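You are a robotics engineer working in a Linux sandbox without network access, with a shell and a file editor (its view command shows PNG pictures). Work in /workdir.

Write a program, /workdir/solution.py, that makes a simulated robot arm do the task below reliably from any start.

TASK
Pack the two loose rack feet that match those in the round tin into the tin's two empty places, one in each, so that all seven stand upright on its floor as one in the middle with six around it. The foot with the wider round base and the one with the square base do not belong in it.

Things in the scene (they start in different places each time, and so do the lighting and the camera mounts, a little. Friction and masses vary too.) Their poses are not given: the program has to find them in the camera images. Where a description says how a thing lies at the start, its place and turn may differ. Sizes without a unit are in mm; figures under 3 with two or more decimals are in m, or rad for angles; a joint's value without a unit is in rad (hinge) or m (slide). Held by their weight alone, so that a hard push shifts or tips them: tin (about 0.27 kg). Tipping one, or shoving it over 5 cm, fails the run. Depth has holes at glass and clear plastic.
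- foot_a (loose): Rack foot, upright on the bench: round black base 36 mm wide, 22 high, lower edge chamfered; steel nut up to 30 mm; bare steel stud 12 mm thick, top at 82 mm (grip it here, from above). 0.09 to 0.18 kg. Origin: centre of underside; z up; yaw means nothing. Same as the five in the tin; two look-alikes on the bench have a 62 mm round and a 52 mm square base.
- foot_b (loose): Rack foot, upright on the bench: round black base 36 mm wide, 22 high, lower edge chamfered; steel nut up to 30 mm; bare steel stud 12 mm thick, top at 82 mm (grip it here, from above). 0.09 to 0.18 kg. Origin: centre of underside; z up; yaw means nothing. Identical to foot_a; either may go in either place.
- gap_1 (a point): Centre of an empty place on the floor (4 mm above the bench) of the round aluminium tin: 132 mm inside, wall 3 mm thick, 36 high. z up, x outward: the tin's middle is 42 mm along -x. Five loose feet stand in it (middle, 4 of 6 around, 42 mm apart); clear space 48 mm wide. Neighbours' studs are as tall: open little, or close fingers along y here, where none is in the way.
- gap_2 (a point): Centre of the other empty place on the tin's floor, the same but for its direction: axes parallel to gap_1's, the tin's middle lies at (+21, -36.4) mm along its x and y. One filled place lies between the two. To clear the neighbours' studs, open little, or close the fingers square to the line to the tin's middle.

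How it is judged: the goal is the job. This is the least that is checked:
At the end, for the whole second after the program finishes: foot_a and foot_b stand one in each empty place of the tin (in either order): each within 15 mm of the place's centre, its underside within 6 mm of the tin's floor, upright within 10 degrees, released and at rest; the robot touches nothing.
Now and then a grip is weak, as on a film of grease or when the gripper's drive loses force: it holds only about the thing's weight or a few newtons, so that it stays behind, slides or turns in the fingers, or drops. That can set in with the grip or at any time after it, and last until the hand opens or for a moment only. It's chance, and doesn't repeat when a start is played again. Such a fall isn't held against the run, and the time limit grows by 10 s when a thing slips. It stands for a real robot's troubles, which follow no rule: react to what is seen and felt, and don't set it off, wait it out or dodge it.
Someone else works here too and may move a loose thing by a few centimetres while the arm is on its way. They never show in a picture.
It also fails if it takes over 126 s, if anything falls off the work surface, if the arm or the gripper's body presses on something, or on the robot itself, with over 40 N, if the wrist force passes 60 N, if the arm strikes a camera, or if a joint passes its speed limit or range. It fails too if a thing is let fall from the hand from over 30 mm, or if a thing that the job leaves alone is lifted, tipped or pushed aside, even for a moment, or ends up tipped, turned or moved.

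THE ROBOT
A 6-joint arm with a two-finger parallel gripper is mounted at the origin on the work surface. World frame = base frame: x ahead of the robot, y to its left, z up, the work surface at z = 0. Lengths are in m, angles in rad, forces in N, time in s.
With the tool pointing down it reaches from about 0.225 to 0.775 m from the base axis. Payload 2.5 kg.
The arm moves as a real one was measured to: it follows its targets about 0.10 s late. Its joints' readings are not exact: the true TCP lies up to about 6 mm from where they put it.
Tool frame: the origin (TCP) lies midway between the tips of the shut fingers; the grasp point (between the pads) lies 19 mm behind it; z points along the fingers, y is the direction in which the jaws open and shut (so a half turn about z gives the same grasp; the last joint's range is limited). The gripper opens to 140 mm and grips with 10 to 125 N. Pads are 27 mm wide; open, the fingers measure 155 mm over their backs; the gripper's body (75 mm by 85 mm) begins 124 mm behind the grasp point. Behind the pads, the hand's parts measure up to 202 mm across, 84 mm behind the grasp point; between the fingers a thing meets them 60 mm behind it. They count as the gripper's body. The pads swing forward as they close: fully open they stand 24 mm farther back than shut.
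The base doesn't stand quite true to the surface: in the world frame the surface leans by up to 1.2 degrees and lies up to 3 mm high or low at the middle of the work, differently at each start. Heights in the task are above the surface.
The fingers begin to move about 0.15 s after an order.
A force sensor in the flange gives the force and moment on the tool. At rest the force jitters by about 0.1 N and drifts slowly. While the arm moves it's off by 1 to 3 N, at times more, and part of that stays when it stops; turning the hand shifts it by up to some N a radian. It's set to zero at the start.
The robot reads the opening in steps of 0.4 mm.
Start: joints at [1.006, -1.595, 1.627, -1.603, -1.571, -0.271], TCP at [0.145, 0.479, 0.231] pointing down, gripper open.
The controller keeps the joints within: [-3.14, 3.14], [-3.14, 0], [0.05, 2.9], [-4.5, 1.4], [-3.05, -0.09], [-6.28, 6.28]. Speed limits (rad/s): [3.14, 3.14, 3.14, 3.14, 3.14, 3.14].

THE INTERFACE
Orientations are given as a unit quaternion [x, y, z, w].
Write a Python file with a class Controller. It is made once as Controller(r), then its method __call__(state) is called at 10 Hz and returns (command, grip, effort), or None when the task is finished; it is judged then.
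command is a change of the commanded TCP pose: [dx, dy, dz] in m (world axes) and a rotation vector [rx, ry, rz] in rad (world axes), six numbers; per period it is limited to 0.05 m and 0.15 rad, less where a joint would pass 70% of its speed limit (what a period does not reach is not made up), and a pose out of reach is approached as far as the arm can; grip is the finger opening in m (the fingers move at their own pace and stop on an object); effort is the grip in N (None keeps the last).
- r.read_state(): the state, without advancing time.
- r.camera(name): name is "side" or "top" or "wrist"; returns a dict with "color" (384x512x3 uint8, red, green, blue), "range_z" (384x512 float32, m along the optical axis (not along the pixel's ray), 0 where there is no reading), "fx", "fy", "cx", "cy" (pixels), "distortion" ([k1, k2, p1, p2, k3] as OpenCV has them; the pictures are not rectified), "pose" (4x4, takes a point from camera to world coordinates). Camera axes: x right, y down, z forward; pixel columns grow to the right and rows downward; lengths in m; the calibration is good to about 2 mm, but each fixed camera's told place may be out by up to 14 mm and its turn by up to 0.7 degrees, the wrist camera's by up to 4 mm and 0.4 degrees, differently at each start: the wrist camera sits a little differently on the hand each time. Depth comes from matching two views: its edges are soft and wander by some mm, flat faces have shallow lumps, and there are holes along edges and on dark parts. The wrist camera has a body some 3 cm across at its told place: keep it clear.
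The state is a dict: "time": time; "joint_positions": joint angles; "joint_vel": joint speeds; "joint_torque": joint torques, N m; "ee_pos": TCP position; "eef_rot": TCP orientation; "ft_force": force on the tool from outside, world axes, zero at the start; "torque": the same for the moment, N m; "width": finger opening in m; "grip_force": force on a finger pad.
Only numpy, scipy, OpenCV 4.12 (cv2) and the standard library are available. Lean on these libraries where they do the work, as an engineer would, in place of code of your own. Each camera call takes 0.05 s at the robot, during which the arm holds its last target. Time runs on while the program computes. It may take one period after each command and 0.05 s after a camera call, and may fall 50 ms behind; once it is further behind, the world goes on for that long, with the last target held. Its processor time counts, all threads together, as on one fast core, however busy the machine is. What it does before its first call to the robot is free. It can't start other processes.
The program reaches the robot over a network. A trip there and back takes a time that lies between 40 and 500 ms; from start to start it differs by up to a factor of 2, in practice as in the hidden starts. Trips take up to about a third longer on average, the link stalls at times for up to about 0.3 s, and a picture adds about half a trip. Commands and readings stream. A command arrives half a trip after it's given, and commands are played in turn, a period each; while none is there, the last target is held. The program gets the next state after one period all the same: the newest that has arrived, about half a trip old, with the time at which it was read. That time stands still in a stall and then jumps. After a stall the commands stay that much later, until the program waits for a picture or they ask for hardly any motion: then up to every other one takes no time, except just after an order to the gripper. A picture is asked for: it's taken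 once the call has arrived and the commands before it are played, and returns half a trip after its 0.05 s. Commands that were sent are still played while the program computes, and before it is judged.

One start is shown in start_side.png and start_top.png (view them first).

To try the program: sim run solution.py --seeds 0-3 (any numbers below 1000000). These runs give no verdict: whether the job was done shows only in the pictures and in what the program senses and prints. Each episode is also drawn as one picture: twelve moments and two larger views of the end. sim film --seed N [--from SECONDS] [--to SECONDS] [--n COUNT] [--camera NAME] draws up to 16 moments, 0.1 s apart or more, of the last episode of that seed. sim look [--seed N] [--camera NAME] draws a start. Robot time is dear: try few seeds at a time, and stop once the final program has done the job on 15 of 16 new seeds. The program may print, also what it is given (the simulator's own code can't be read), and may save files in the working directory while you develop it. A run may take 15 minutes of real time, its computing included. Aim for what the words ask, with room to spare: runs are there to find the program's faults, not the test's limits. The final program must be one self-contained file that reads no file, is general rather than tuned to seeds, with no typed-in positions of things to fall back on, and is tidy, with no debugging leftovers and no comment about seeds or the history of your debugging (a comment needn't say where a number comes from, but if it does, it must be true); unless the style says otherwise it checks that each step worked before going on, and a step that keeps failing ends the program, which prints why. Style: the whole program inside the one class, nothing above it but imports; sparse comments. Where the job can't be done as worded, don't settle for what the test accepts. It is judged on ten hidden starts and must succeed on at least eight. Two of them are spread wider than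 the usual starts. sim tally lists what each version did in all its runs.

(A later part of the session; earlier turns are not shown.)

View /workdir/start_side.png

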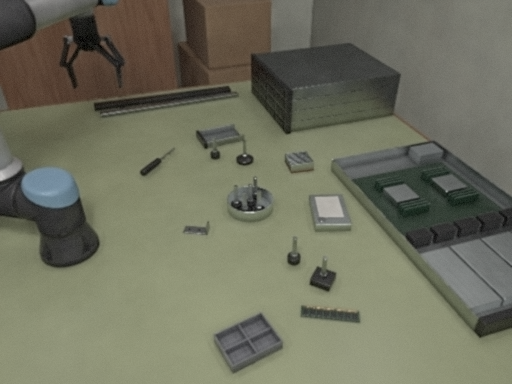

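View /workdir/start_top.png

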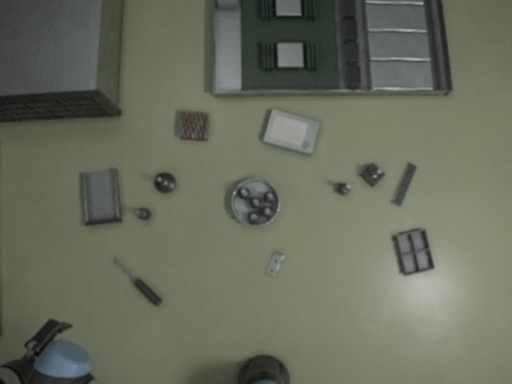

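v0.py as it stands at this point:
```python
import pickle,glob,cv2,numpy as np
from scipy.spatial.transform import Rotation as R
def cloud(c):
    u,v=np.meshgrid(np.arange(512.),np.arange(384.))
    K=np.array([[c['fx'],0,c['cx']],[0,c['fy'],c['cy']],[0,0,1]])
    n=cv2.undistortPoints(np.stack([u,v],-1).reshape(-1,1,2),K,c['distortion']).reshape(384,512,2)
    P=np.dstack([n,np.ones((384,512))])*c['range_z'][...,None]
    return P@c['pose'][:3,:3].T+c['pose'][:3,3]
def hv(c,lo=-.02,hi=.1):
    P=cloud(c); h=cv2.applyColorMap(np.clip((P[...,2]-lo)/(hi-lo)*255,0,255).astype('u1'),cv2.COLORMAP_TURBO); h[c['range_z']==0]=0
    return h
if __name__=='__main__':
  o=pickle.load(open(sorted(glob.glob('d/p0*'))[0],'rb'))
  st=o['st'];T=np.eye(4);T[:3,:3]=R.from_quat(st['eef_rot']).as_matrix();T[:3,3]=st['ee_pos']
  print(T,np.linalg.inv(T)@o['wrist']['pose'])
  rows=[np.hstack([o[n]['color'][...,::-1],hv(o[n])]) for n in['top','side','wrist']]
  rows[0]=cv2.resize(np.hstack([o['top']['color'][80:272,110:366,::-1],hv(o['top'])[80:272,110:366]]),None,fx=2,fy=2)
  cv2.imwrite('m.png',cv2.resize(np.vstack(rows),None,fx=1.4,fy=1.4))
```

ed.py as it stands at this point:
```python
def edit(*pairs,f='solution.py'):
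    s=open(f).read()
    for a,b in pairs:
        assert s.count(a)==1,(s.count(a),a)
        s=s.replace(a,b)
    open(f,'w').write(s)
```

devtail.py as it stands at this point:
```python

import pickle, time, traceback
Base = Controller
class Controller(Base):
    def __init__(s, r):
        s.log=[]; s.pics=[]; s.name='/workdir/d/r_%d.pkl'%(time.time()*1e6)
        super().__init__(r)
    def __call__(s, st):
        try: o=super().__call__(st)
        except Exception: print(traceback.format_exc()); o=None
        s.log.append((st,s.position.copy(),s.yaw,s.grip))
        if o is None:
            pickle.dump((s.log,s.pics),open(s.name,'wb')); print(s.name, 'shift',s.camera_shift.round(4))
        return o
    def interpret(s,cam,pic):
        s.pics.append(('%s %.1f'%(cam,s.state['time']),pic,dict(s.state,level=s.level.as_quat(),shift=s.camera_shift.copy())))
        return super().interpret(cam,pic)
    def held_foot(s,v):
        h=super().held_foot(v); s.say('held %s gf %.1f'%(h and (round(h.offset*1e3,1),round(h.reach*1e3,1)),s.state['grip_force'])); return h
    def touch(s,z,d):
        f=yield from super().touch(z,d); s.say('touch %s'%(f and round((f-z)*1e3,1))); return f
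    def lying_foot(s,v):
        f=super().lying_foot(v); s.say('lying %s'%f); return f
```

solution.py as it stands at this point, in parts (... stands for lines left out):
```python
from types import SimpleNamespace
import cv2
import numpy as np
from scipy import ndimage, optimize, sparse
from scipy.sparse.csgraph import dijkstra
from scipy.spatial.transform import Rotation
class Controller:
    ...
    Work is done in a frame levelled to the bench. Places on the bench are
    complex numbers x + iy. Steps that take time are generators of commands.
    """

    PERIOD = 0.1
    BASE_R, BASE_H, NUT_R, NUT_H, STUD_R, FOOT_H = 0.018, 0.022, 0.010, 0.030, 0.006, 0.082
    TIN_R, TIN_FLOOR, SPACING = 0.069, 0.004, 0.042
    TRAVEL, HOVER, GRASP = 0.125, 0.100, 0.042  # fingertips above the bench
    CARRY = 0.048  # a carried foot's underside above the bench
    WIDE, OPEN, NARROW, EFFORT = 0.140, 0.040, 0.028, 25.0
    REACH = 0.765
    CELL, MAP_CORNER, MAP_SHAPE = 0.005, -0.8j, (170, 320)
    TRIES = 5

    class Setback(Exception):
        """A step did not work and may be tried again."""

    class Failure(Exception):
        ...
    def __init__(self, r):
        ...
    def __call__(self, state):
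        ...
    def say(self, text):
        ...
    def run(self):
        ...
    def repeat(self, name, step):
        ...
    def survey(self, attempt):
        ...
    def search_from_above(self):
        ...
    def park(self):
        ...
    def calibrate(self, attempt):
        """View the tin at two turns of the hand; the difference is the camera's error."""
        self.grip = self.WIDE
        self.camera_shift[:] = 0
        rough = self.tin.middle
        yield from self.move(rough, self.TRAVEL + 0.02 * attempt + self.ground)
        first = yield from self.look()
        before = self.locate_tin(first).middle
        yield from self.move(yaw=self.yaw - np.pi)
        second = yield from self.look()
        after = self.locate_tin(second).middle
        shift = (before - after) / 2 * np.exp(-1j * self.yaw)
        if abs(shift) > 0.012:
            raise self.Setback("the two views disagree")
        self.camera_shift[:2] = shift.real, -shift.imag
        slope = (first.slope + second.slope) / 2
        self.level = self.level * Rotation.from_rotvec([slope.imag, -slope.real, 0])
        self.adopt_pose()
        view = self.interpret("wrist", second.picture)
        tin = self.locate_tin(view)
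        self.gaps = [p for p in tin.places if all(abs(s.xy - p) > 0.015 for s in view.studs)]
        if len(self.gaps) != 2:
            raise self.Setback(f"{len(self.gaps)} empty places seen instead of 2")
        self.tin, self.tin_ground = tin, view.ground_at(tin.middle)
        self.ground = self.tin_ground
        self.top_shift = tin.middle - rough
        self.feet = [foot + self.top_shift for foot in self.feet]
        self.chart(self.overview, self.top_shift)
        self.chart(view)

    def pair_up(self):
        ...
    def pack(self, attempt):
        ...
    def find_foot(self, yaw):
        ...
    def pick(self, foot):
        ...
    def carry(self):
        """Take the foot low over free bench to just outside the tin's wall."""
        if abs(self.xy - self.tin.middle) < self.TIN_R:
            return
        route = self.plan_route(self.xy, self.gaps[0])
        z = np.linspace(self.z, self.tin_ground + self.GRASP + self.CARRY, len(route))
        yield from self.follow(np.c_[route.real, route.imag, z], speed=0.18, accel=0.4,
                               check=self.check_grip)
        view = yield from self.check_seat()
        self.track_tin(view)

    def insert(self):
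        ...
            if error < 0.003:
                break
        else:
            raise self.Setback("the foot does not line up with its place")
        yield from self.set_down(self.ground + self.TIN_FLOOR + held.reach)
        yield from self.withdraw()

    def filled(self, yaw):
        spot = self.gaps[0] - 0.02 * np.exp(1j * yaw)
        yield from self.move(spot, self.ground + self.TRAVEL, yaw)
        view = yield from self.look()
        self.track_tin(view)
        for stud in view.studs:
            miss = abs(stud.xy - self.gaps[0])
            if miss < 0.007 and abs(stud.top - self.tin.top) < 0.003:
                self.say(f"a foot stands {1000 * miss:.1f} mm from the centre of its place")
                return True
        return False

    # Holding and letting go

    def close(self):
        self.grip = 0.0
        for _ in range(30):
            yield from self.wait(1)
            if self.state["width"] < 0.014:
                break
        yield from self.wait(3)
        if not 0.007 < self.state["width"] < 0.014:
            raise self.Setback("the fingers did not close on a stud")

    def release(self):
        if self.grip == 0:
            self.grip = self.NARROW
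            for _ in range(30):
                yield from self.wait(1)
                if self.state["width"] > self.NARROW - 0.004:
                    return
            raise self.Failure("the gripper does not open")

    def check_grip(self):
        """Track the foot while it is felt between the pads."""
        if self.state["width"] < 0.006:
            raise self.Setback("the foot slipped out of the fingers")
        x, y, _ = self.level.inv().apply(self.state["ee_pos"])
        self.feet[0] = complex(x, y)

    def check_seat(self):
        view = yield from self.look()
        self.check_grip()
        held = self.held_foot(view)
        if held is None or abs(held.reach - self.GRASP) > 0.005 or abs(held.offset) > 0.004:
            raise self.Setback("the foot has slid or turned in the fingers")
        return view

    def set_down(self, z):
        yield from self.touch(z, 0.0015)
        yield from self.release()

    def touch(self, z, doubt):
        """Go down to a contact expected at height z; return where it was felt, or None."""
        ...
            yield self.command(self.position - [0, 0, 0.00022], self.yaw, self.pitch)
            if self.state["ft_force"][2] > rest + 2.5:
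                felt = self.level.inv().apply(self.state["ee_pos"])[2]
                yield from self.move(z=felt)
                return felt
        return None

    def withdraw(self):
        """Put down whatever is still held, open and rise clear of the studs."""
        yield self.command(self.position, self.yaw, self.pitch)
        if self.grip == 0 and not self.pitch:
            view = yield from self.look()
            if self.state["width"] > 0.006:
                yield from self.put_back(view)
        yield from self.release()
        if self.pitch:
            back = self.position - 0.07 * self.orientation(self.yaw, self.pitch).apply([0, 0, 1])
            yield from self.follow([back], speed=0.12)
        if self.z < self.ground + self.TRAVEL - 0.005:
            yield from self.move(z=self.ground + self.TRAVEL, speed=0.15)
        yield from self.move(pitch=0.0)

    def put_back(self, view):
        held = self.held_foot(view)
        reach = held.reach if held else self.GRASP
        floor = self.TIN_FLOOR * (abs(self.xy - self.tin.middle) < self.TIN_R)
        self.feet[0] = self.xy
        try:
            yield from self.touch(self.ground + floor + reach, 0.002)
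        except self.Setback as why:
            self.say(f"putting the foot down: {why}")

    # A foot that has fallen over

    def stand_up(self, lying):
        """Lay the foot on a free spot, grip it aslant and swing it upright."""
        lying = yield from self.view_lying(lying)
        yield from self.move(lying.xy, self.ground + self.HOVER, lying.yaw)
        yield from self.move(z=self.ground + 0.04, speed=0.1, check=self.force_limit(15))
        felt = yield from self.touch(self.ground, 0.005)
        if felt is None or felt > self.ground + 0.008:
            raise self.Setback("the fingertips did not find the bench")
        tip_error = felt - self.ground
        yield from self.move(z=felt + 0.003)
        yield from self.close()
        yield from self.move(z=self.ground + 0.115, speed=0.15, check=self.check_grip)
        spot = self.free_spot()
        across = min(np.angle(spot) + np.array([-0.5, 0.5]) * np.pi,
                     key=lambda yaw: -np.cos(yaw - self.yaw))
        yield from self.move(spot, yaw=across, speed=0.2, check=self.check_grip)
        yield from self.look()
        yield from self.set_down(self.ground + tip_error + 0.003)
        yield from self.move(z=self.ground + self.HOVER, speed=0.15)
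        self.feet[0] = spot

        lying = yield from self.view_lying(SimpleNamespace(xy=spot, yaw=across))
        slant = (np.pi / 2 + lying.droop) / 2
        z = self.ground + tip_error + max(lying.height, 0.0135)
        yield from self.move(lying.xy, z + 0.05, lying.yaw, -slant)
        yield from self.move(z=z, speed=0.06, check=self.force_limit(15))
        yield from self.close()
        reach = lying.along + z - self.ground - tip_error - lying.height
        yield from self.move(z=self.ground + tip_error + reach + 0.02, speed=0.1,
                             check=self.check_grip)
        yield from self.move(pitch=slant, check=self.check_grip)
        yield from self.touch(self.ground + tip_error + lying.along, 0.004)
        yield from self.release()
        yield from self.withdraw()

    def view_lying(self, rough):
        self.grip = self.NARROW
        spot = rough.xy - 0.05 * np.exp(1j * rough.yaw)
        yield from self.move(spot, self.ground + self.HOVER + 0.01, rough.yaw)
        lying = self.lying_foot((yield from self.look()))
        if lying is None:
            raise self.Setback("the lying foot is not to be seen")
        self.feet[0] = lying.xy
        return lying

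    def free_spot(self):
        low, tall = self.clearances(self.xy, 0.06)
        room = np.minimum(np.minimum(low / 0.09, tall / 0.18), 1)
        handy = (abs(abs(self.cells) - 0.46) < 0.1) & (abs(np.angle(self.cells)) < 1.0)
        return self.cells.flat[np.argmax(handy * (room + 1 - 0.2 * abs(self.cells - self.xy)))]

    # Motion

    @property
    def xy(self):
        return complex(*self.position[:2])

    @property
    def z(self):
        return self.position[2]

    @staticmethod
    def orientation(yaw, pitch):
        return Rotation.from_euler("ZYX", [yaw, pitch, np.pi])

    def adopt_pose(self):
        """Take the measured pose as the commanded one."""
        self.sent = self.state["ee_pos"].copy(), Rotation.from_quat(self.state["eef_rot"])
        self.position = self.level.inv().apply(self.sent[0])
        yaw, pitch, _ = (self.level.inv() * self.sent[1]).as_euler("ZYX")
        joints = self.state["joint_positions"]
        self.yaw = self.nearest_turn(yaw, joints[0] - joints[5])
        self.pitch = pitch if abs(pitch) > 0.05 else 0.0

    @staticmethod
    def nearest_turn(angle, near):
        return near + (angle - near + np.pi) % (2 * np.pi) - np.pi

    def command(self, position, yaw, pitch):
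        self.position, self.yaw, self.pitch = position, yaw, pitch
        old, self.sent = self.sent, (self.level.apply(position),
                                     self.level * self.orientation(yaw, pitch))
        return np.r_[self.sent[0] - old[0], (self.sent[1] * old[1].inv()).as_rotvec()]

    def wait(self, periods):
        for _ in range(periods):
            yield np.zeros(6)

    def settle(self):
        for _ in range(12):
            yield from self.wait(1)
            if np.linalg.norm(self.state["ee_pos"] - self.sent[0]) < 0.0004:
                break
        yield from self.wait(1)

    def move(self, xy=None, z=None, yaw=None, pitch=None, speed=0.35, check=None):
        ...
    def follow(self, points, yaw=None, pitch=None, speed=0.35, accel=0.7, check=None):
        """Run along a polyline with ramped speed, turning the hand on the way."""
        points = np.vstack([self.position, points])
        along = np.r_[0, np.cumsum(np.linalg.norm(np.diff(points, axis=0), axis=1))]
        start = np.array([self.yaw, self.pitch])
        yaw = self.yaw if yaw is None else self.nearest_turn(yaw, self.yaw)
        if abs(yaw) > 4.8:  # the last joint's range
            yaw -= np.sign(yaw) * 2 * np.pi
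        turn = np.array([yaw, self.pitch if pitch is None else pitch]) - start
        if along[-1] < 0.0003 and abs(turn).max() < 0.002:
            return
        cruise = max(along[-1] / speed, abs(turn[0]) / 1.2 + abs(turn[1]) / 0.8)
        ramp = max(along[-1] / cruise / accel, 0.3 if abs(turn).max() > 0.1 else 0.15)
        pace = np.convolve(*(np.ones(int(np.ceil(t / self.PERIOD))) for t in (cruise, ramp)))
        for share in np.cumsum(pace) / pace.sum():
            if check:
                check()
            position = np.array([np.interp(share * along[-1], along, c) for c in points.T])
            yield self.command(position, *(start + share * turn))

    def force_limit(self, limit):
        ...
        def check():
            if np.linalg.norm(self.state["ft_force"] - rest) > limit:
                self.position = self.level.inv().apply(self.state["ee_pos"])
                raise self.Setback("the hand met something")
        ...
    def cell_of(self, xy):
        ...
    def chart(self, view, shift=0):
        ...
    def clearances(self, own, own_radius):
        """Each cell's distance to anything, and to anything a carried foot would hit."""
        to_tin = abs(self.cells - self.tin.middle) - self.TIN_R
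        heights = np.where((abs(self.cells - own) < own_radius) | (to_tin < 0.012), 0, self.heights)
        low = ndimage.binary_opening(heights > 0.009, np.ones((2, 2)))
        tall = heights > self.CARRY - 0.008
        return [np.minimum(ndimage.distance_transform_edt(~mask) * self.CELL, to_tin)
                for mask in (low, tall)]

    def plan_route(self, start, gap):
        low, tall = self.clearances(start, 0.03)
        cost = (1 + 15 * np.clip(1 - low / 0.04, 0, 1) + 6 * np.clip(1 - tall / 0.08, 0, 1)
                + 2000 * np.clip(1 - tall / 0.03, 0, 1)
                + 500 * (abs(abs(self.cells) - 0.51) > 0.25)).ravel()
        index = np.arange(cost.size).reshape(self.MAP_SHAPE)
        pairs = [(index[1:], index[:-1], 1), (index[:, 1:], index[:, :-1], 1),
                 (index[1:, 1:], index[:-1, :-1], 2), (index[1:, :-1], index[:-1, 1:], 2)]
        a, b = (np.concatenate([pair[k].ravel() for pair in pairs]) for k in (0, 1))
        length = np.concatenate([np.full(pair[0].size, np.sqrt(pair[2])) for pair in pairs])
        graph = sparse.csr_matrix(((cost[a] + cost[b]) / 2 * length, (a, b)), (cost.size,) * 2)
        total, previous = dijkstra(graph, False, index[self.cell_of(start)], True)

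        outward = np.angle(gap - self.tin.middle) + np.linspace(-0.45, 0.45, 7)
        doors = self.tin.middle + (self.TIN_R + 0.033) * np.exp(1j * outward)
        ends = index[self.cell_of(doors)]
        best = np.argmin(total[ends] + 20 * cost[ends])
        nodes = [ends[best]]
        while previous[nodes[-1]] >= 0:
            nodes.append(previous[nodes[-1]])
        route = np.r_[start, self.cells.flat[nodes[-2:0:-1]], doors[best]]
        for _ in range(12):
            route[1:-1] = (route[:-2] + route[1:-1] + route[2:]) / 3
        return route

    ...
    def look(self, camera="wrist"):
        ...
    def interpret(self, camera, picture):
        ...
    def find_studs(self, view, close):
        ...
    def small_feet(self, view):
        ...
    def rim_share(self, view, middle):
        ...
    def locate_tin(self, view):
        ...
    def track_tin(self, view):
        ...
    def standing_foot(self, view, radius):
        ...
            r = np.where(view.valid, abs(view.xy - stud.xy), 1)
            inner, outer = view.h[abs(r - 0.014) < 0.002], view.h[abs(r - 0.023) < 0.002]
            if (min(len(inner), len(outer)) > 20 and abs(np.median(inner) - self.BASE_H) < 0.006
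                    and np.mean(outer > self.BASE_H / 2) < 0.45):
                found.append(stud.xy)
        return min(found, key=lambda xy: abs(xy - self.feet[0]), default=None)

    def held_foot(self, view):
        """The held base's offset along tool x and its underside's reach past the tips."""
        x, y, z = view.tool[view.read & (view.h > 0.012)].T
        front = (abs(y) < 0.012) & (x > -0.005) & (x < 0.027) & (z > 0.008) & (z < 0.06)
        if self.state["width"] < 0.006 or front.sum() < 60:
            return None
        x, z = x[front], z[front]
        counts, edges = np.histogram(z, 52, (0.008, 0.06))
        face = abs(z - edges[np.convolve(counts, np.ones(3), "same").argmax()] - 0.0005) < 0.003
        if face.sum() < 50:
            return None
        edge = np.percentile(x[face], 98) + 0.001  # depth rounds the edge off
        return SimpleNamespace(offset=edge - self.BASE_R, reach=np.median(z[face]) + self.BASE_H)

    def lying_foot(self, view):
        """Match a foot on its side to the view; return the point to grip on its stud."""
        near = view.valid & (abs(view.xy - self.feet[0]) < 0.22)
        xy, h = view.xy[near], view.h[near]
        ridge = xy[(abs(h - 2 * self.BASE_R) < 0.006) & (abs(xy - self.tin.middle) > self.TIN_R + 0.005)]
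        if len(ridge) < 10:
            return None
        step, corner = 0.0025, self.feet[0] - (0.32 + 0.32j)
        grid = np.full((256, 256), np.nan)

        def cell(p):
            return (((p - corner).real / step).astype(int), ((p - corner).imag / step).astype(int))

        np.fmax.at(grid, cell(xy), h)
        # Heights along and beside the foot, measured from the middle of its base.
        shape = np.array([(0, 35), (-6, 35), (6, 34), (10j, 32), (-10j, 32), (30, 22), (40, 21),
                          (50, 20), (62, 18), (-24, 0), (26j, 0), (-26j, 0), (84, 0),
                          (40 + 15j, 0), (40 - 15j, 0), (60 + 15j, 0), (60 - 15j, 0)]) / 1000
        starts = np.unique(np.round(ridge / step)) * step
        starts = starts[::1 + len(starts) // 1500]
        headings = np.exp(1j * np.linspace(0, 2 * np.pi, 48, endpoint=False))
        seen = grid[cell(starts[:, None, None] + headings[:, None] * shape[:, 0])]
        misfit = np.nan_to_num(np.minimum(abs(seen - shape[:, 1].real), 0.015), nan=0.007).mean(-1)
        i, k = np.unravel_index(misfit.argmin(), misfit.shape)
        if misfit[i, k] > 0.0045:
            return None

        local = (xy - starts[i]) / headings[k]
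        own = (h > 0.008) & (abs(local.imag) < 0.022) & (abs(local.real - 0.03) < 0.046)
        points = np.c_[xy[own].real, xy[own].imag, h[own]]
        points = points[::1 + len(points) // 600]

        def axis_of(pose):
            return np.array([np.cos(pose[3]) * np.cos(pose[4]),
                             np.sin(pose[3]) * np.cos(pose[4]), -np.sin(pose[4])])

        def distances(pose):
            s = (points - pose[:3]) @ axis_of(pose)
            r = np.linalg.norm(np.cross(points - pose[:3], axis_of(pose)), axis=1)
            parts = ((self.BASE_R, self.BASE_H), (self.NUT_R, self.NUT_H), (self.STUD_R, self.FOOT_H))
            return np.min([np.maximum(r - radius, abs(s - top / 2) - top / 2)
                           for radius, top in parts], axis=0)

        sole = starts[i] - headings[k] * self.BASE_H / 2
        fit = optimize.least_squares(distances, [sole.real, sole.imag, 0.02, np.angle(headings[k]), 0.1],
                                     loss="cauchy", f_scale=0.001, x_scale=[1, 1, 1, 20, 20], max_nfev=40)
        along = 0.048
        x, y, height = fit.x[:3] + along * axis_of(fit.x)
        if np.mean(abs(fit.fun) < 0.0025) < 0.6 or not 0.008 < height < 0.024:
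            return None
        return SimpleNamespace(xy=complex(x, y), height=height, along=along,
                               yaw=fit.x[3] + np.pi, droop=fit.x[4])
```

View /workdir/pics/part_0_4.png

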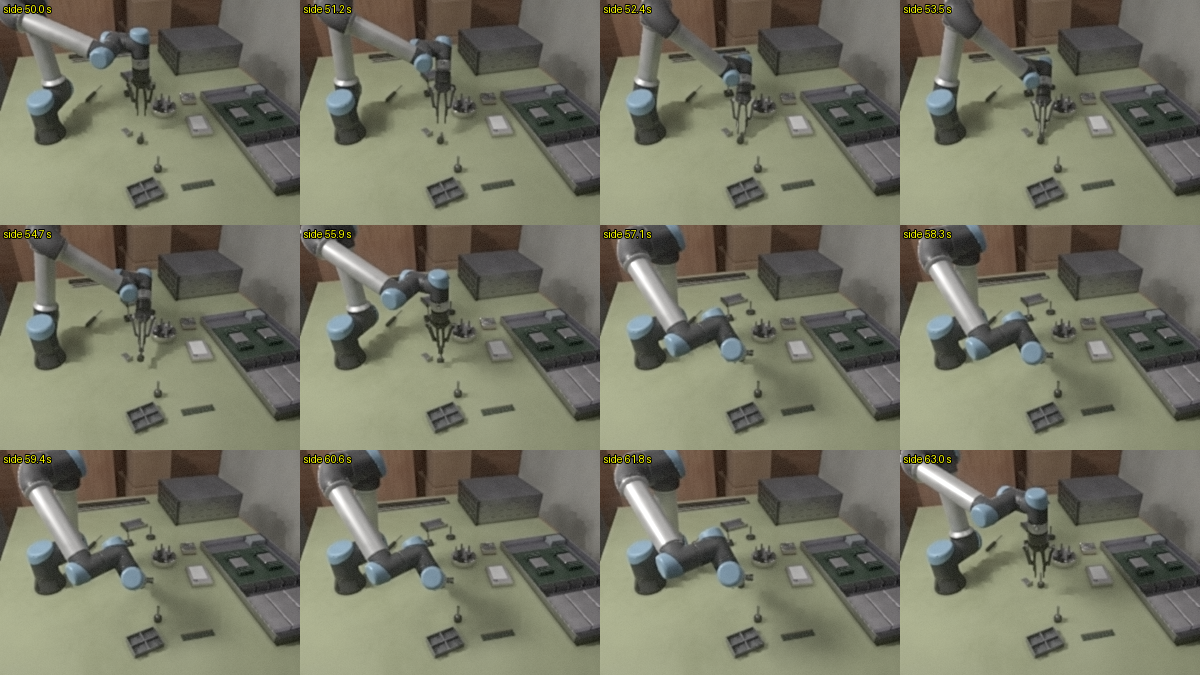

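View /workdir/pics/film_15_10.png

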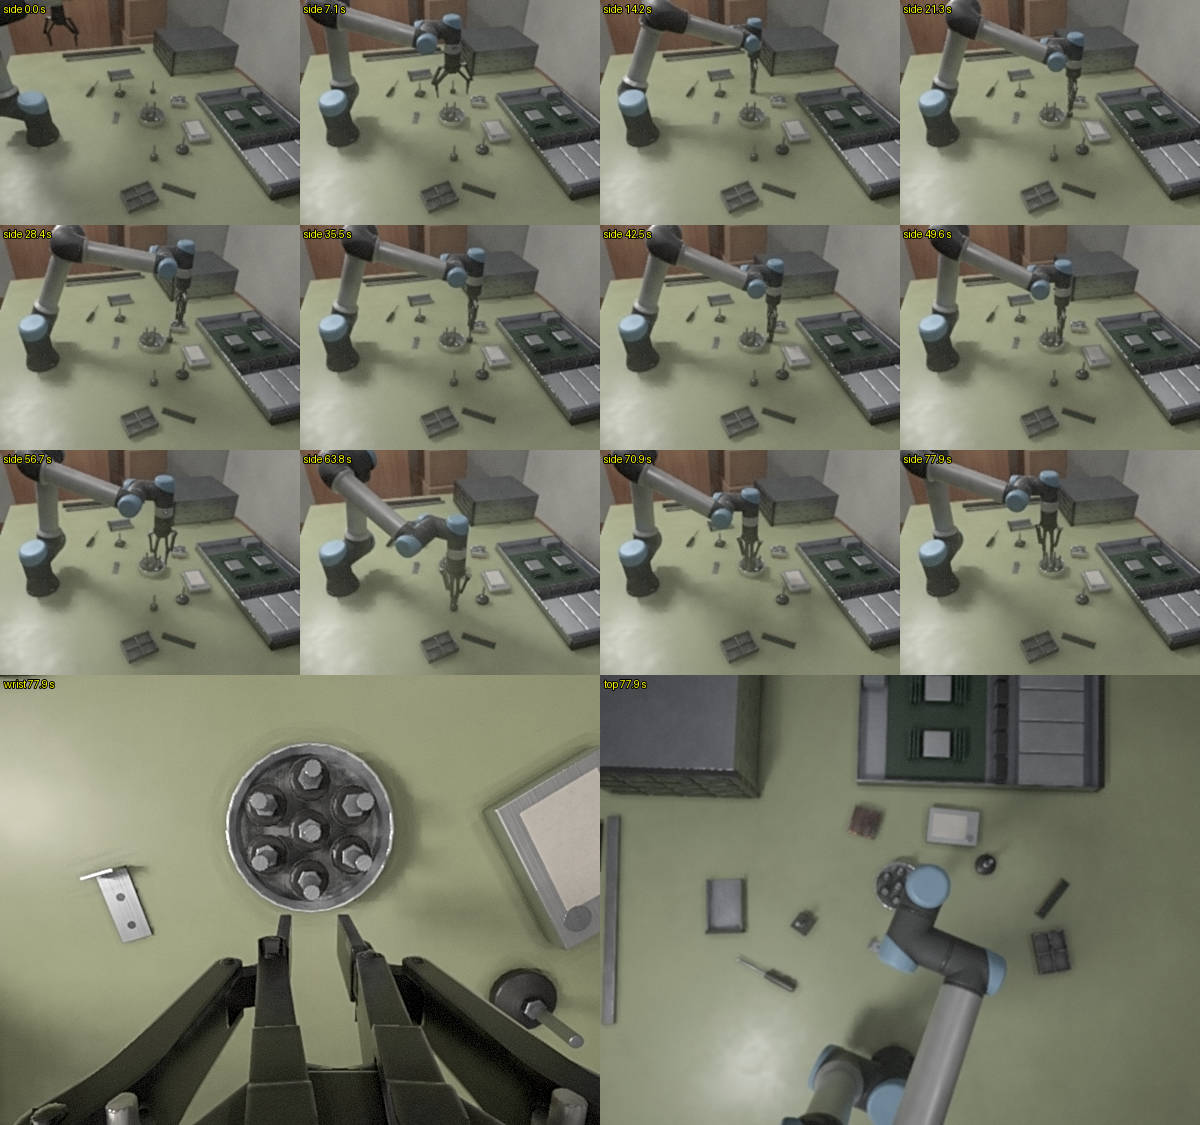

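```bash
cd /workdir; cat > v3.py <<'E'
from v0 import *
import matplotlib
E
cat > v3.py <<'E'
from v0 import *
fs=sorted(glob.glob('d/r_*'));row=[]
for f in fs:
    log,pics=pickle.load(open(f,'rb'))
    t,c,st=pics[1]; sh=pics[-1][2]['shift']
    Q=(cloud(c)-st['ee_pos'])@R.from_quat(st['eef_rot']).as_matrix()+sh; ok=c['range_z']>0
    q=Q[ok&(Q[...,2]<.01)]
    if len(row)<2:
        im=np.full((700,900,3),255,'u1')
        col=cv2.applyColorMap(np.clip((q[:,0]+.02)/.07*255,0,255).astype('u1')[:,None],cv2.COLORMAP_TURBO)[:,0]
        im[np.clip(650+q[:,2]*4000,0,699).astype(int),np.clip(450+q[:,1]*4000,0,899).astype(int)]=col
        for z in range(0,160,20): cv2.putText(im,str(-z),(0,650-4*z),0,.4,0); cv2.line(im,(30,650-4*z),(900,650-4*z),(200,200,200))
        h=cv2.applyColorMap(np.clip((Q[...,2]+.16)/.16*255,0,255).astype('u1'),cv2.COLORMAP_TURBO)
        a=cv2.resize(np.vstack([c['color'][192:,:,::-1],h[192:]]),(900,675))
        row.append(np.vstack([im,a]))
cv2.imwrite('m.png',np.hstack(row))
E
python3 v3.py
```

View /workdir/m.png

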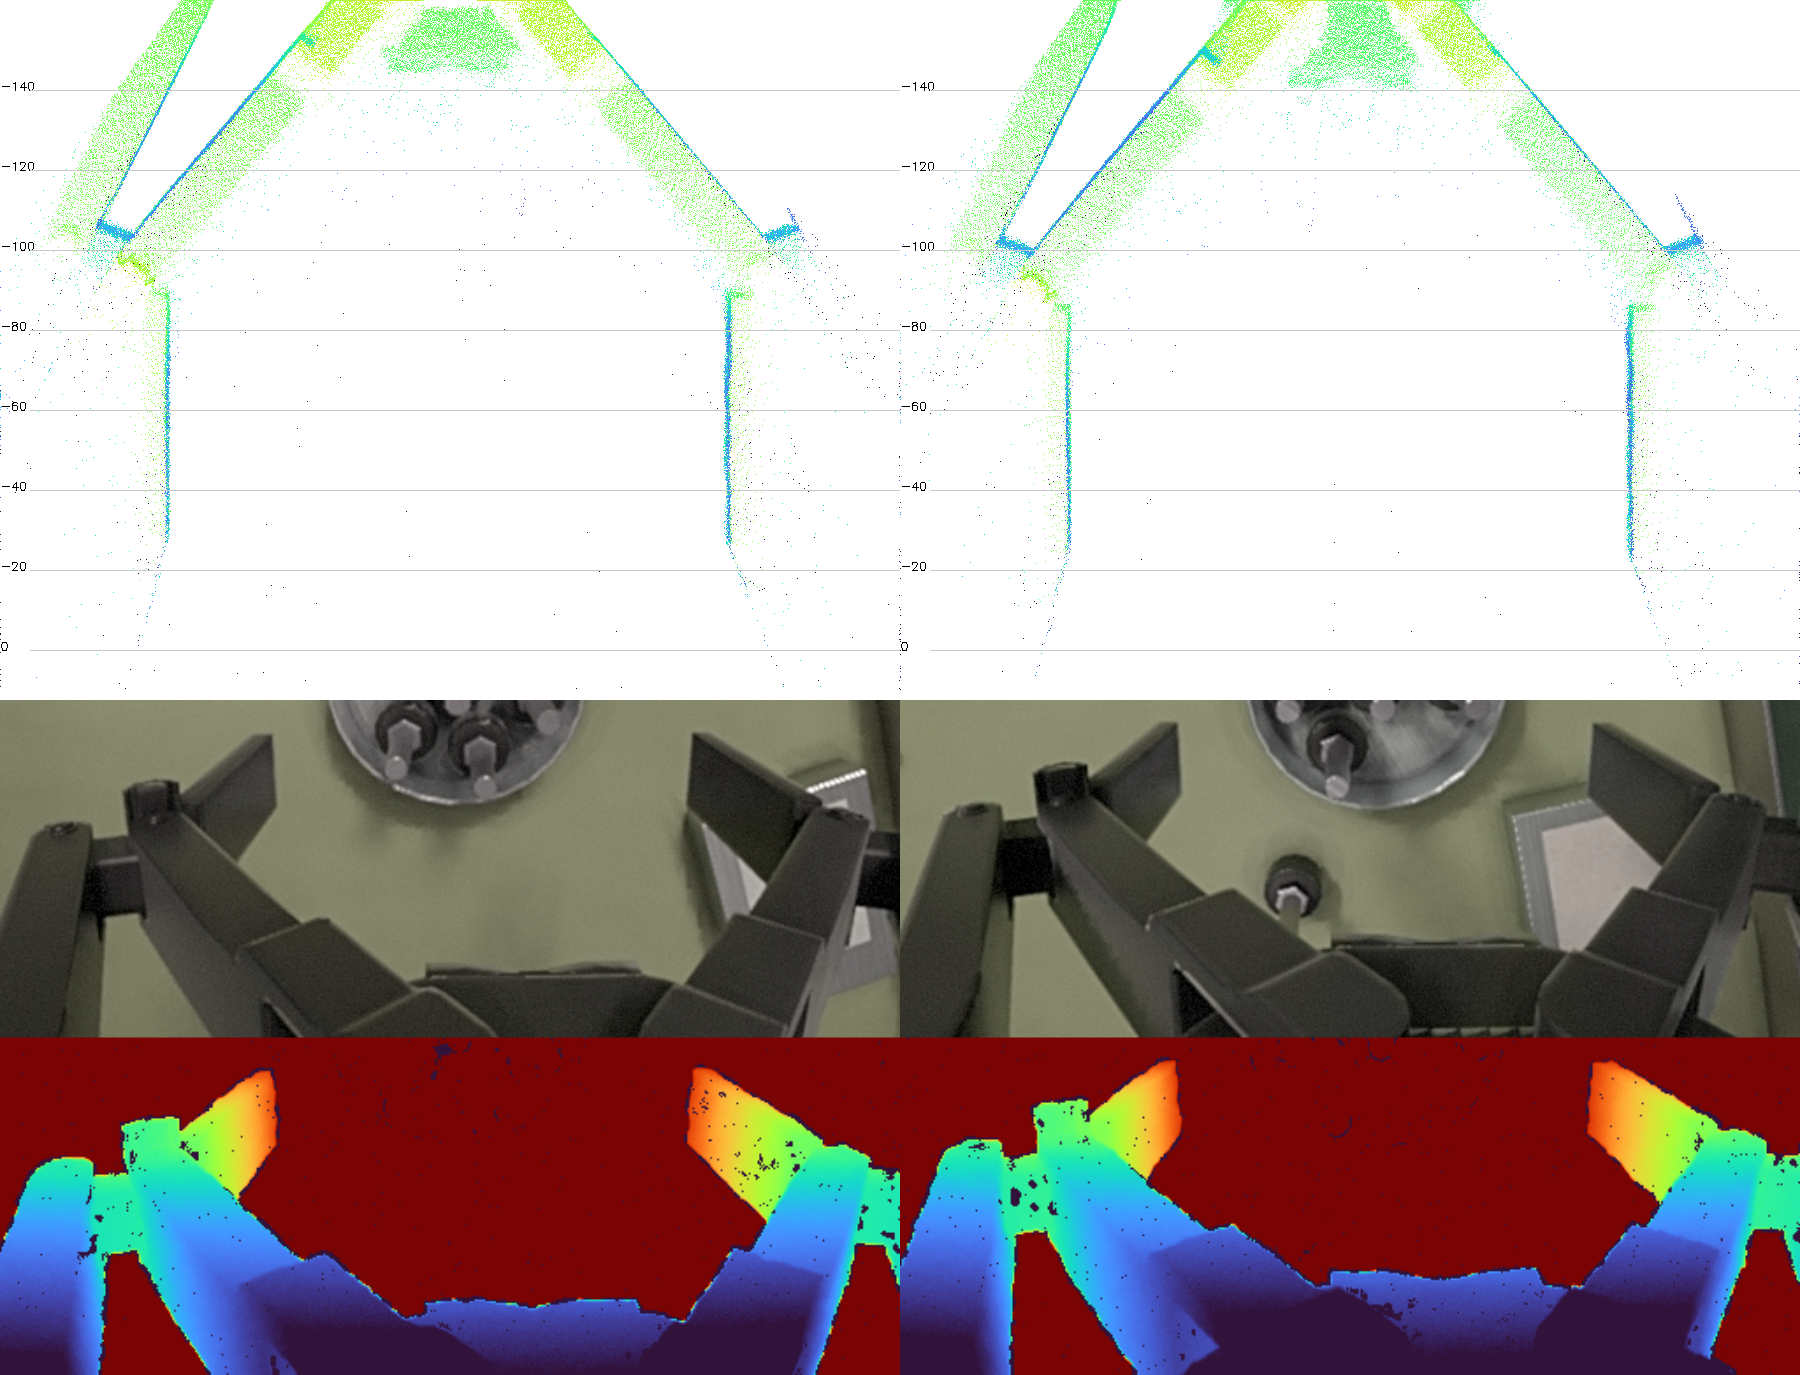

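```bash
cd /workdir; cat > v4.py <<'E'
from v0 import *
for f in sorted(glob.glob('d/r_*')):
    log,pics=pickle.load(open(f,'rb')); o=[]
    for t,c,st in pics[1:3]:
        sh=pics[-1][2]['shift']
        Q=(cloud(c)-st['ee_pos'])@R.from_quat(st['eef_rot']).as_matrix()+sh; x,y,z=Q[c['range_z']>0].T
        k=(abs(abs(y)-.07)<.0015)&(abs(x)<.012)&(z>-.045)&(z<0)
        link=(abs(x)<.012)&(z>-.14)&(z<-.112)&(abs(abs(y)-.08-(z+.1)*.85)<.008)
        off=[np.median((z-abs(y)/.85)[link&(s*y>0)]) for s in(1,-1)]
        o+=[np.percentile(z[k],96),np.mean(off)]
    print(f[-10:],(np.array(o)*1e3).round(1),k.sum(),link.sum(),round((o[0]-o[1])*1e3,1))
E
python3 v4.py
```

```text
371519.pkl [ -26.9 -195.9  -27.2 -195.3] 938 4475 169.0
490850.pkl [ -24.4 -192.6  -24.  -192.6] 1045 4618 168.2
562496.pkl [ -25.4 -193.1  -25.5 -193.1] 983 4679 167.6
703256.pkl [ -22.6 -191.4  -22.8 -191.5] 1140 4151 168.8
947669.pkl [ -22.3 -191.4  -22.5 -191.5] 1159 4180 169.1
177717.pkl [ -27.2 -195.8  -27.1 -195.6] 944 3954 168.6
177950.pkl [ -26.4 -194.8  -25.9 -194.2] 978 4871 168.5
178204.pkl [ -26.7 -193.8  -26.9 -193.8] 945 5060 167.1
220276.pkl [ -28.1 -196.5  -28.  -195.4] 842 4943 168.4
221025.pkl [ -23.3 -192.3  -23.4 -192.4] 1130 4080 169.0
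519677.pkl [ -24.3 -192.7  -24.8 -192.8] 1040 4367 168.5
```

```bash
cd /workdir; python3 - <<'E'
from ed import edit
def between(a,b,new):
    s=open('solution.py').read(); i=s.index(a); j=s.index(b,i)
    open('solution.py','w').write(s[:i]+new+s[j:])
edit(("0.125, 0.100, 0.042  #","0.125, 0.100, 0.035  #"),
("    CARRY = 0.048  # a carried foot's underside above the bench\n",
 "    CARRY, CRUISE = 0.045, 0.056  # a held foot's underside above the bench\n"),
("0.028, 25.0","0.028, 18.0\n    OPEN_PAD_END = -0.028  # tool z at which the wide open pads appear to end"),
("""        self.camera_shift[:2] = shift.real, -shift.imag
""","""        self.camera_shift[:2] = shift.real, -shift.imag
        x, y, z = (second.tool[second.read] + self.camera_shift).T
        pads = (abs(abs(y) - self.WIDE / 2) < 0.0015) & (abs(x) < 0.012) & (z > -0.045) & (z < 0)
        if pads.sum() < 200:
            raise self.Setback("the finger pads are not to be seen")
        self.camera_shift[2] = self.OPEN_PAD_END - np.percentile(z[pads], 96)
"""),
("View the tin at two turns of the hand; the difference is the camera's error.","Find the wrist camera's error from the tin at two turns of the hand, and the pads."),
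("def settle(self):\n        for _ in range(12):","def settle(self):\n        for _ in range(15):"),
("abs(turn[1]) / 0.8","abs(turn[1]) / 0.7"),
("tall = heights > self.CARRY - 0.008","tall = heights > self.CARRY - 0.006"),
("""            route[1:-1] = (route[:-2] + route[1:-1] + route[2:]) / 3
        return route
""","""            route[1:-1] = (route[:-2] + route[1:-1] + route[2:]) / 3
        return route, low[self.cell_of(route)] > self.BASE_R + 0.006
"""),
("""        \"\"\"Lay the foot""","""        \"\"\"Lay the foot"""),
("def plan_route(self, start, gap):\n","def plan_route(self, start, gap):\n        \"\"\"The cheapest way to the tin's wall at this place, and where it is over bare bench.\"\"\"\n"),
("(x < 0.027) & (z > 0.008) & (z < 0.06)","(x < 0.0235) & (z > 0.006) & (z < 0.06)"),
("""        counts, edges = np.histogram(z, 52, (0.008, 0.06))
        face = abs(z - edges[np.convolve(counts, np.ones(3), "same").argmax()] - 0.0005) < 0.003
""","""        face = self.flat_face(z)
"""),
("""    def held_foot(""","""    @staticmethod
    def flat_face(levels):
        \"\"\"Which of the points lie at the most common level.\"\"\"
        counts, edges = np.histogram(levels, 100, (0, 0.1))
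        return abs(levels - edges[np.convolve(counts, np.ones(3), "same").argmax()] - 0.0005) < 0.003

    def held_foot("""),
("""        local = (xy - starts[i]) / headings[k]
        own = (h > 0.008) & (abs(local.imag) < 0.022) & (abs(local.real - 0.03) < 0.046)
        points = np.c_[xy[own].real, xy[own].imag, h[own]]
        points = points[::1 + len(points) // 600]
""","""        return self.fit_lying(view, starts[i] - headings[k] * self.BASE_H / 2, headings[k])

    def fit_lying(self, view, sole, heading):
        \"\"\"Fit the foot's shape from a first guess; return the point to grip on its stud.\"\"\"
        local = (view.xy - sole) / heading
        own = (view.valid & (view.h > 0.008) & (view.h < 0.045)
               & (abs(local.imag) < 0.023) & (abs(local.real - 0.04) < 0.048))
        if own.sum() < 150:
            return None
        points = np.c_[view.xy[own].real, view.xy[own].imag, view.h[own]]
        points = points[::1 + len(points) // 600]
"""),
("Match a foot on its side to the view; return the point to grip on its stud.","Search the view for the outline of a foot on its side."),
("""        sole = starts[i] - headings[k] * self.BASE_H / 2
        fit = optimize.least_squares(distances, [sole.real, sole.imag, 0.02, np.angle(headings[k]), 0.1],
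                                     loss="cauchy", f_scale=0.001, x_scale=[1, 1, 1, 20, 20], max_nfev=40)
        along = 0.048
        x, y, height = fit.x[:3] + along * axis_of(fit.x)
""","""        guess = [sole.real, sole.imag, 0.021, np.angle(heading), 0.18]
        fit = optimize.least_squares(distances, guess, loss="cauchy", f_scale=0.001,
                                     x_scale=[1, 1, 1, 20, 20], max_nfev=40)
        x, y, height = fit.x[:3] + self.LYING_GRASP * axis_of(fit.x)
"""),
("height=height, along=along,","height=height, sole=complex(*fit.x[:2]),"),
("    REACH = 0.765\n","    LYING_GRASP = 0.048  # from a fallen foot's underside to where it is gripped\n    REACH = 0.765\n"),
)
between("        route = self.plan_route(","    def filled(",'''        route, bare = self.plan_route(self.xy, self.gaps[0])
        # At either end a slipping foot lands with its stud still between the pads, so they
        # cannot shut above it; on the way it falls free rather than being dragged over.
        along = np.r_[0, np.cumsum(abs(np.diff(route)))]
        rise = np.clip(np.minimum(along - 0.01, along[-1] - along - 0.03) / 0.04, 0, 1)
        z = np.linspace(self.z, self.tin_ground + self.GRASP + self.CARRY, len(route))
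        path = np.c_[route.real, route.imag, z + rise * (self.CRUISE - self.CARRY)]
        yield from self.follow(path, speed=0.18, accel=0.4, check=self.check_grip)
        try:
            self.track_tin((yield from self.check_seat()))
        except self.Setback:
            if self.state["width"] > 0.006:
                last_bare = np.flatnonzero(bare).max(initial=0)
                yield from self.follow(path[last_bare:][::-1], speed=0.1, check=self.check_grip)
            raise

    def insert(self):
        """Line the base up with the place as seen in one picture, then set it down."""
        height = self.z
        yield from self.move(self.gaps[0], speed=0.1, check=self.check_grip)
        for _ in range(4):
            view = yield from self.look()
            self.check_grip()
            self.track_tin(view)
            held = self.held_foot(view)
            if held is None:
                raise self.Setback("the foot's base is not to be seen under the fingers")
            target = self.gaps[0] - held.offset * np.exp(1j * self.yaw)
            error = abs(target - self.xy)
            yield from self.move(target, speed=0.05, check=self.check_grip)
            if error > 0.003:
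                continue
            floor = self.ground + self.TIN_FLOOR + held.reach
            if (yield from self.lower(floor)) < floor + 0.002:
                yield from self.release()
                yield from self.withdraw()
                return
            self.say("the foot met something above the tin's floor")
            yield from self.move(z=height, speed=0.07)
        raise self.Setback("the foot does not go into its place")

''')
between("    def close(self):","    def release(",'''    def close(self):
        """Grip the stud, anew if the pads press weakly."""
        for _ in range(3):
            self.grip = 0.0
            for _ in range(30):
                yield from self.wait(1)
                if self.state["width"] < 0.014:
                    break
            yield from self.wait(3)
            if not 0.007 < self.state["width"] < 0.014:
                yield from self.release()
                raise self.Setback("the fingers did not close on a stud")
            if not self.grip_is_weak():
                return
            self.say("the grip is weak")
            yield from self.release()
        raise self.Setback("the grip stays weak")

    def grip_is_weak(self):
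        return self.state["grip_force"] < 0.55 * self.EFFORT

''')
between("    def set_down(self","    def withdraw(",'''    def lower(self, z):
        """Go down to a contact expected at height z; return the height reached."""
        try:
            guard = self.force_limit(8)
            yield from self.move(z=min(self.z, z + 0.001), speed=0.06, check=guard)
            yield from self.settle(guard)
            rest = self.state["ft_force"][2]
            while self.z > z - 0.001 and self.state["ft_force"][2] < rest + 2.5:
                yield self.command(self.position - [0, 0, 0.0002], self.yaw, self.pitch)
            yield from self.settle()
        except self.Setback:
            pass
        reached = self.level.inv().apply(self.state["ee_pos"])[2]
        yield self.command(np.r_[self.position[:2], reached + 0.0002], self.yaw, self.pitch)
        return reached

''')
edit(("""        try:
            yield from self.touch(self.ground + floor + reach, 0.002)
        except self.Setback as why:
            self.say(f"putting the foot down: {why}")
""","""        yield from self.lower(self.ground + floor + reach)
"""),
("""    def settle(self):
        for _ in range(15):
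""","""    def settle(self, check=None):
        for _ in range(10):
            if check:
                check()
"""),
("""        yield from self.wait(1)

    def move(""","""
    def move("""),
("""            raise self.Setback("the foot has slid or turned in the fingers")
""","""            raise self.Setback("the foot has slid or turned in the fingers")
        if self.grip_is_weak():
            raise self.Setback("the grip has gone weak")
"""),
("""                self.position = self.level.inv().apply(self.state["ee_pos"])
                raise""","""                self.position[2] = self.level.inv().apply(self.state["ee_pos"])[2]
                raise"""),
)
between("    def stand_up(","    def view_lying(",'''    def stand_up(self, lying):
        lying = yield from self.lay_out((yield from self.view_lying(lying)))
        yield from self.swing_up((yield from self.view_lying(lying)))

    def lay_out(self, lying):
        """Take the foot to a free spot and lay it so that the hand can lean both ways."""
        yield from self.move(lying.xy, self.ground + self.HOVER, lying.yaw)
        yield from self.move(z=self.ground + 0.004, speed=0.08, check=self.force_limit(15))
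        yield from self.close()
        yield from self.move(z=self.ground + self.TRAVEL, speed=0.15, check=self.check_grip)
        spot = self.free_spot()
        across = max(np.angle(spot) + np.array([-0.5, 0.5]) * np.pi,
                     key=lambda yaw: np.cos(yaw - self.yaw))
        yield from self.move(spot, yaw=across, speed=0.2, check=self.check_grip)
        view = yield from self.look()
        self.check_grip()
        x, y, z = view.tool[view.read].T
        hanging = z[(abs(y) < 0.015) & (abs(x) < 0.06) & (z > 0) & (z < 0.07)]
        reach = np.median(hanging) + 0.03 if len(hanging) > 400 else 0.004
        yield from self.lower(self.ground + reach)
        yield from self.release()
        yield from self.move(z=self.ground + self.HOVER, speed=0.15)
        return SimpleNamespace(xy=spot, yaw=across)

    def swing_up(self, lying):
        """Grip the stud aslant, lean the hand the other way and stand the foot down."""
        slant = (np.pi / 2 + lying.droop) / 2
        back = lying.xy - 0.04 * np.exp(1j * lying.yaw)
        yield from self.move(back, self.ground + 0.055, lying.yaw, -slant)
        view = yield from self.look()
        lying = self.fit_lying(view, lying.sole, -np.exp(1j * lying.yaw))
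        if lying is None:
            raise self.Setback("the lying foot is not to be seen")
        z = view.ground_at(lying.xy) + max(lying.height, 0.014)
        yield from self.move(lying.xy, z, speed=0.06, check=self.force_limit(15))
        yield from self.close()
        yield from self.move(z=self.ground + self.LYING_GRASP + 0.025, speed=0.1,
                             check=self.check_grip)
        yield from self.move(pitch=slant, check=self.check_grip)
        view = yield from self.look()
        self.check_grip()
        base = view.h[view.read & (abs(view.xy - self.xy) < 0.022) & (view.h > 0.012) & (view.h < 0.062)]
        face = base[self.flat_face(base)]
        clearance = np.median(face) - self.BASE_H if len(face) > 80 else 0.01
        yield from self.lower(self.z - clearance)
        yield from self.release()
        yield from self.withdraw()

''')
edit(("""    def touch(s,z,d):
        f=yield from super().touch(z,d); s.say('touch %s'%(f and round((f-z)*1e3,1))); return f
    def lying_foot(s,v):
        f=super().lying_foot(v); s.say('lying %s'%f); return f
""","""    def lower(s,z):
        z0=s.z; f=yield from super().lower(z); s.say('lower by %.1f: %.1f F %.1f'%((z0-z)*1e3,(f-z)*1e3,s.state['ft_force'][2])); return f
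    def fit_lying(s,*a):
        f=super().fit_lying(*a); s.say('lying %s'%(f and np.round([f.xy,f.height,f.yaw,f.droop],4))); return f
"""),("(round(h.offset*1e3,1),round(h.reach*1e3,1))","'%.1f %.1f'%(h.offset*1e3,h.reach*1e3)"),f='devtail.py')
E
cat > probe.py <<'E'
    def pair_up(s):
        super().pair_up(); s.probed=False
    def find_foot(s,yaw):
        if not s.probed:
            s.probed=True; s.grip=.011
            yield from s.move(s.free_spot(),s.ground+.1); yield from s.look()
            yield from s.move(z=s.ground+.004,speed=.1); yield from s.wait(10); f=s.state['ft_force'][2]
            while s.state['ft_force'][2]<f+2 and s.z>s.ground-.004: yield s.command(s.position-[0,0,.0001],s.yaw,0.)
            s.say('TEST tips touch at %.1f'%(1e3*(s.level.inv().apply(s.state['ee_pos'])[2]-s.ground)))
            yield from s.move(z=s.ground+.125,speed=.2)
        return (yield from super().find_foot(yaw))
E
cat solution.py devtail.py > dev.py; cat dev.py topple.py probe.py > dev_topple.py; sim run dev_topple.py --seeds 5-6
```

```text
seed 5: ran (109.12 s, 0.12 s of it while the program computed)
  peaks (forces smoothed over 0.04 s; joint_speed as a share of its limit): {'wrist_N': 16.57, 'joint_speed': 0.38}
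  printed:
    [ 16.9 s] TEST tips touch at -0.7
    [ 26.4 s] held -0.1 35.0 gf 19.3
    [ 29.2 s] TEST: tipping the foot
    [ 29.2 s] packing a foot: test
    [ 35.3 s] lying [0.4397-0.1577j 0.0118+0.j     4.9246+0.j     0.1871+0.j    ]
    [ 35.3 s] the foot lies on its side
    [ 38.8 s] lying [0.4405-0.157j 0.0118+0.j    4.9236+0.j    0.1871+0.j   ]
    [ 49.1 s] lower by 120.8: -0.6 F 13.9
    [ 52.0 s] lying [0.4229-0.168j 0.0119+0.j    4.3322+0.j    0.1849+0.j   ]
    [ 54.4 s] lying [0.4206-0.1696j 0.0119+0.j     4.3226+0.j     0.1829+0.j    ]
    [ 63.7 s] lower by 21.8: -0.4 F 10.8
    [ 75.8 s] held -0.4 34.7 gf 19.3
    [ 78.2 s] held -0.1 35.1 gf 19.3
    [ 79.8 s] held -0.1 34.9 gf 19.3
    [ 83.4 s] lower by 40.5: -0.2 F 10.5
    [ 86.4 s] a foot stands 0.5 mm from the centre of its place
    [ 93.1 s] the grip is weak
    [ 96.0 s] held -0.1 35.0 gf 19.7
    [ 99.3 s] held 0.0 35.1 gf 19.7
    [100.8 s] held -0.5 34.9 gf 19.7
    [104.2 s] lower by 41.4: 0.1 F 9.5
    [107.2 s] a foot stands 0.8 mm from the centre of its place
    [107.2 s] done: seven feet stand in the tin
    /workdir/d/r_1799222669881171.pkl shift [-0.0037 -0.0026 -0.0044]
seed 6: stopped at 34.41 s: the arm or the gripper's body pressed on something with over 40 N (34.41 s, 0.07 s of it while the program computed)
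  peaks (forces smoothed over 0.04 s; joint_speed as a share of its limit): {'wrist_N': 23.95, 'joint_speed': 0.37}
  printed:
    [ 18.5 s] TEST tips touch at -1.4
    [ 26.7 s] the grip is weak
    [ 30.2 s] held -0.7 35.2 gf 19.8
    [ 34.0 s] TEST: tipping the foot
    [ 34.0 s] packing a foot: test
seed 5 drawn, picture: /workdir/pics/film_17_5.png
seed 6 drawn, picture: /workdir/pics/film_17_6.png
2 run
```

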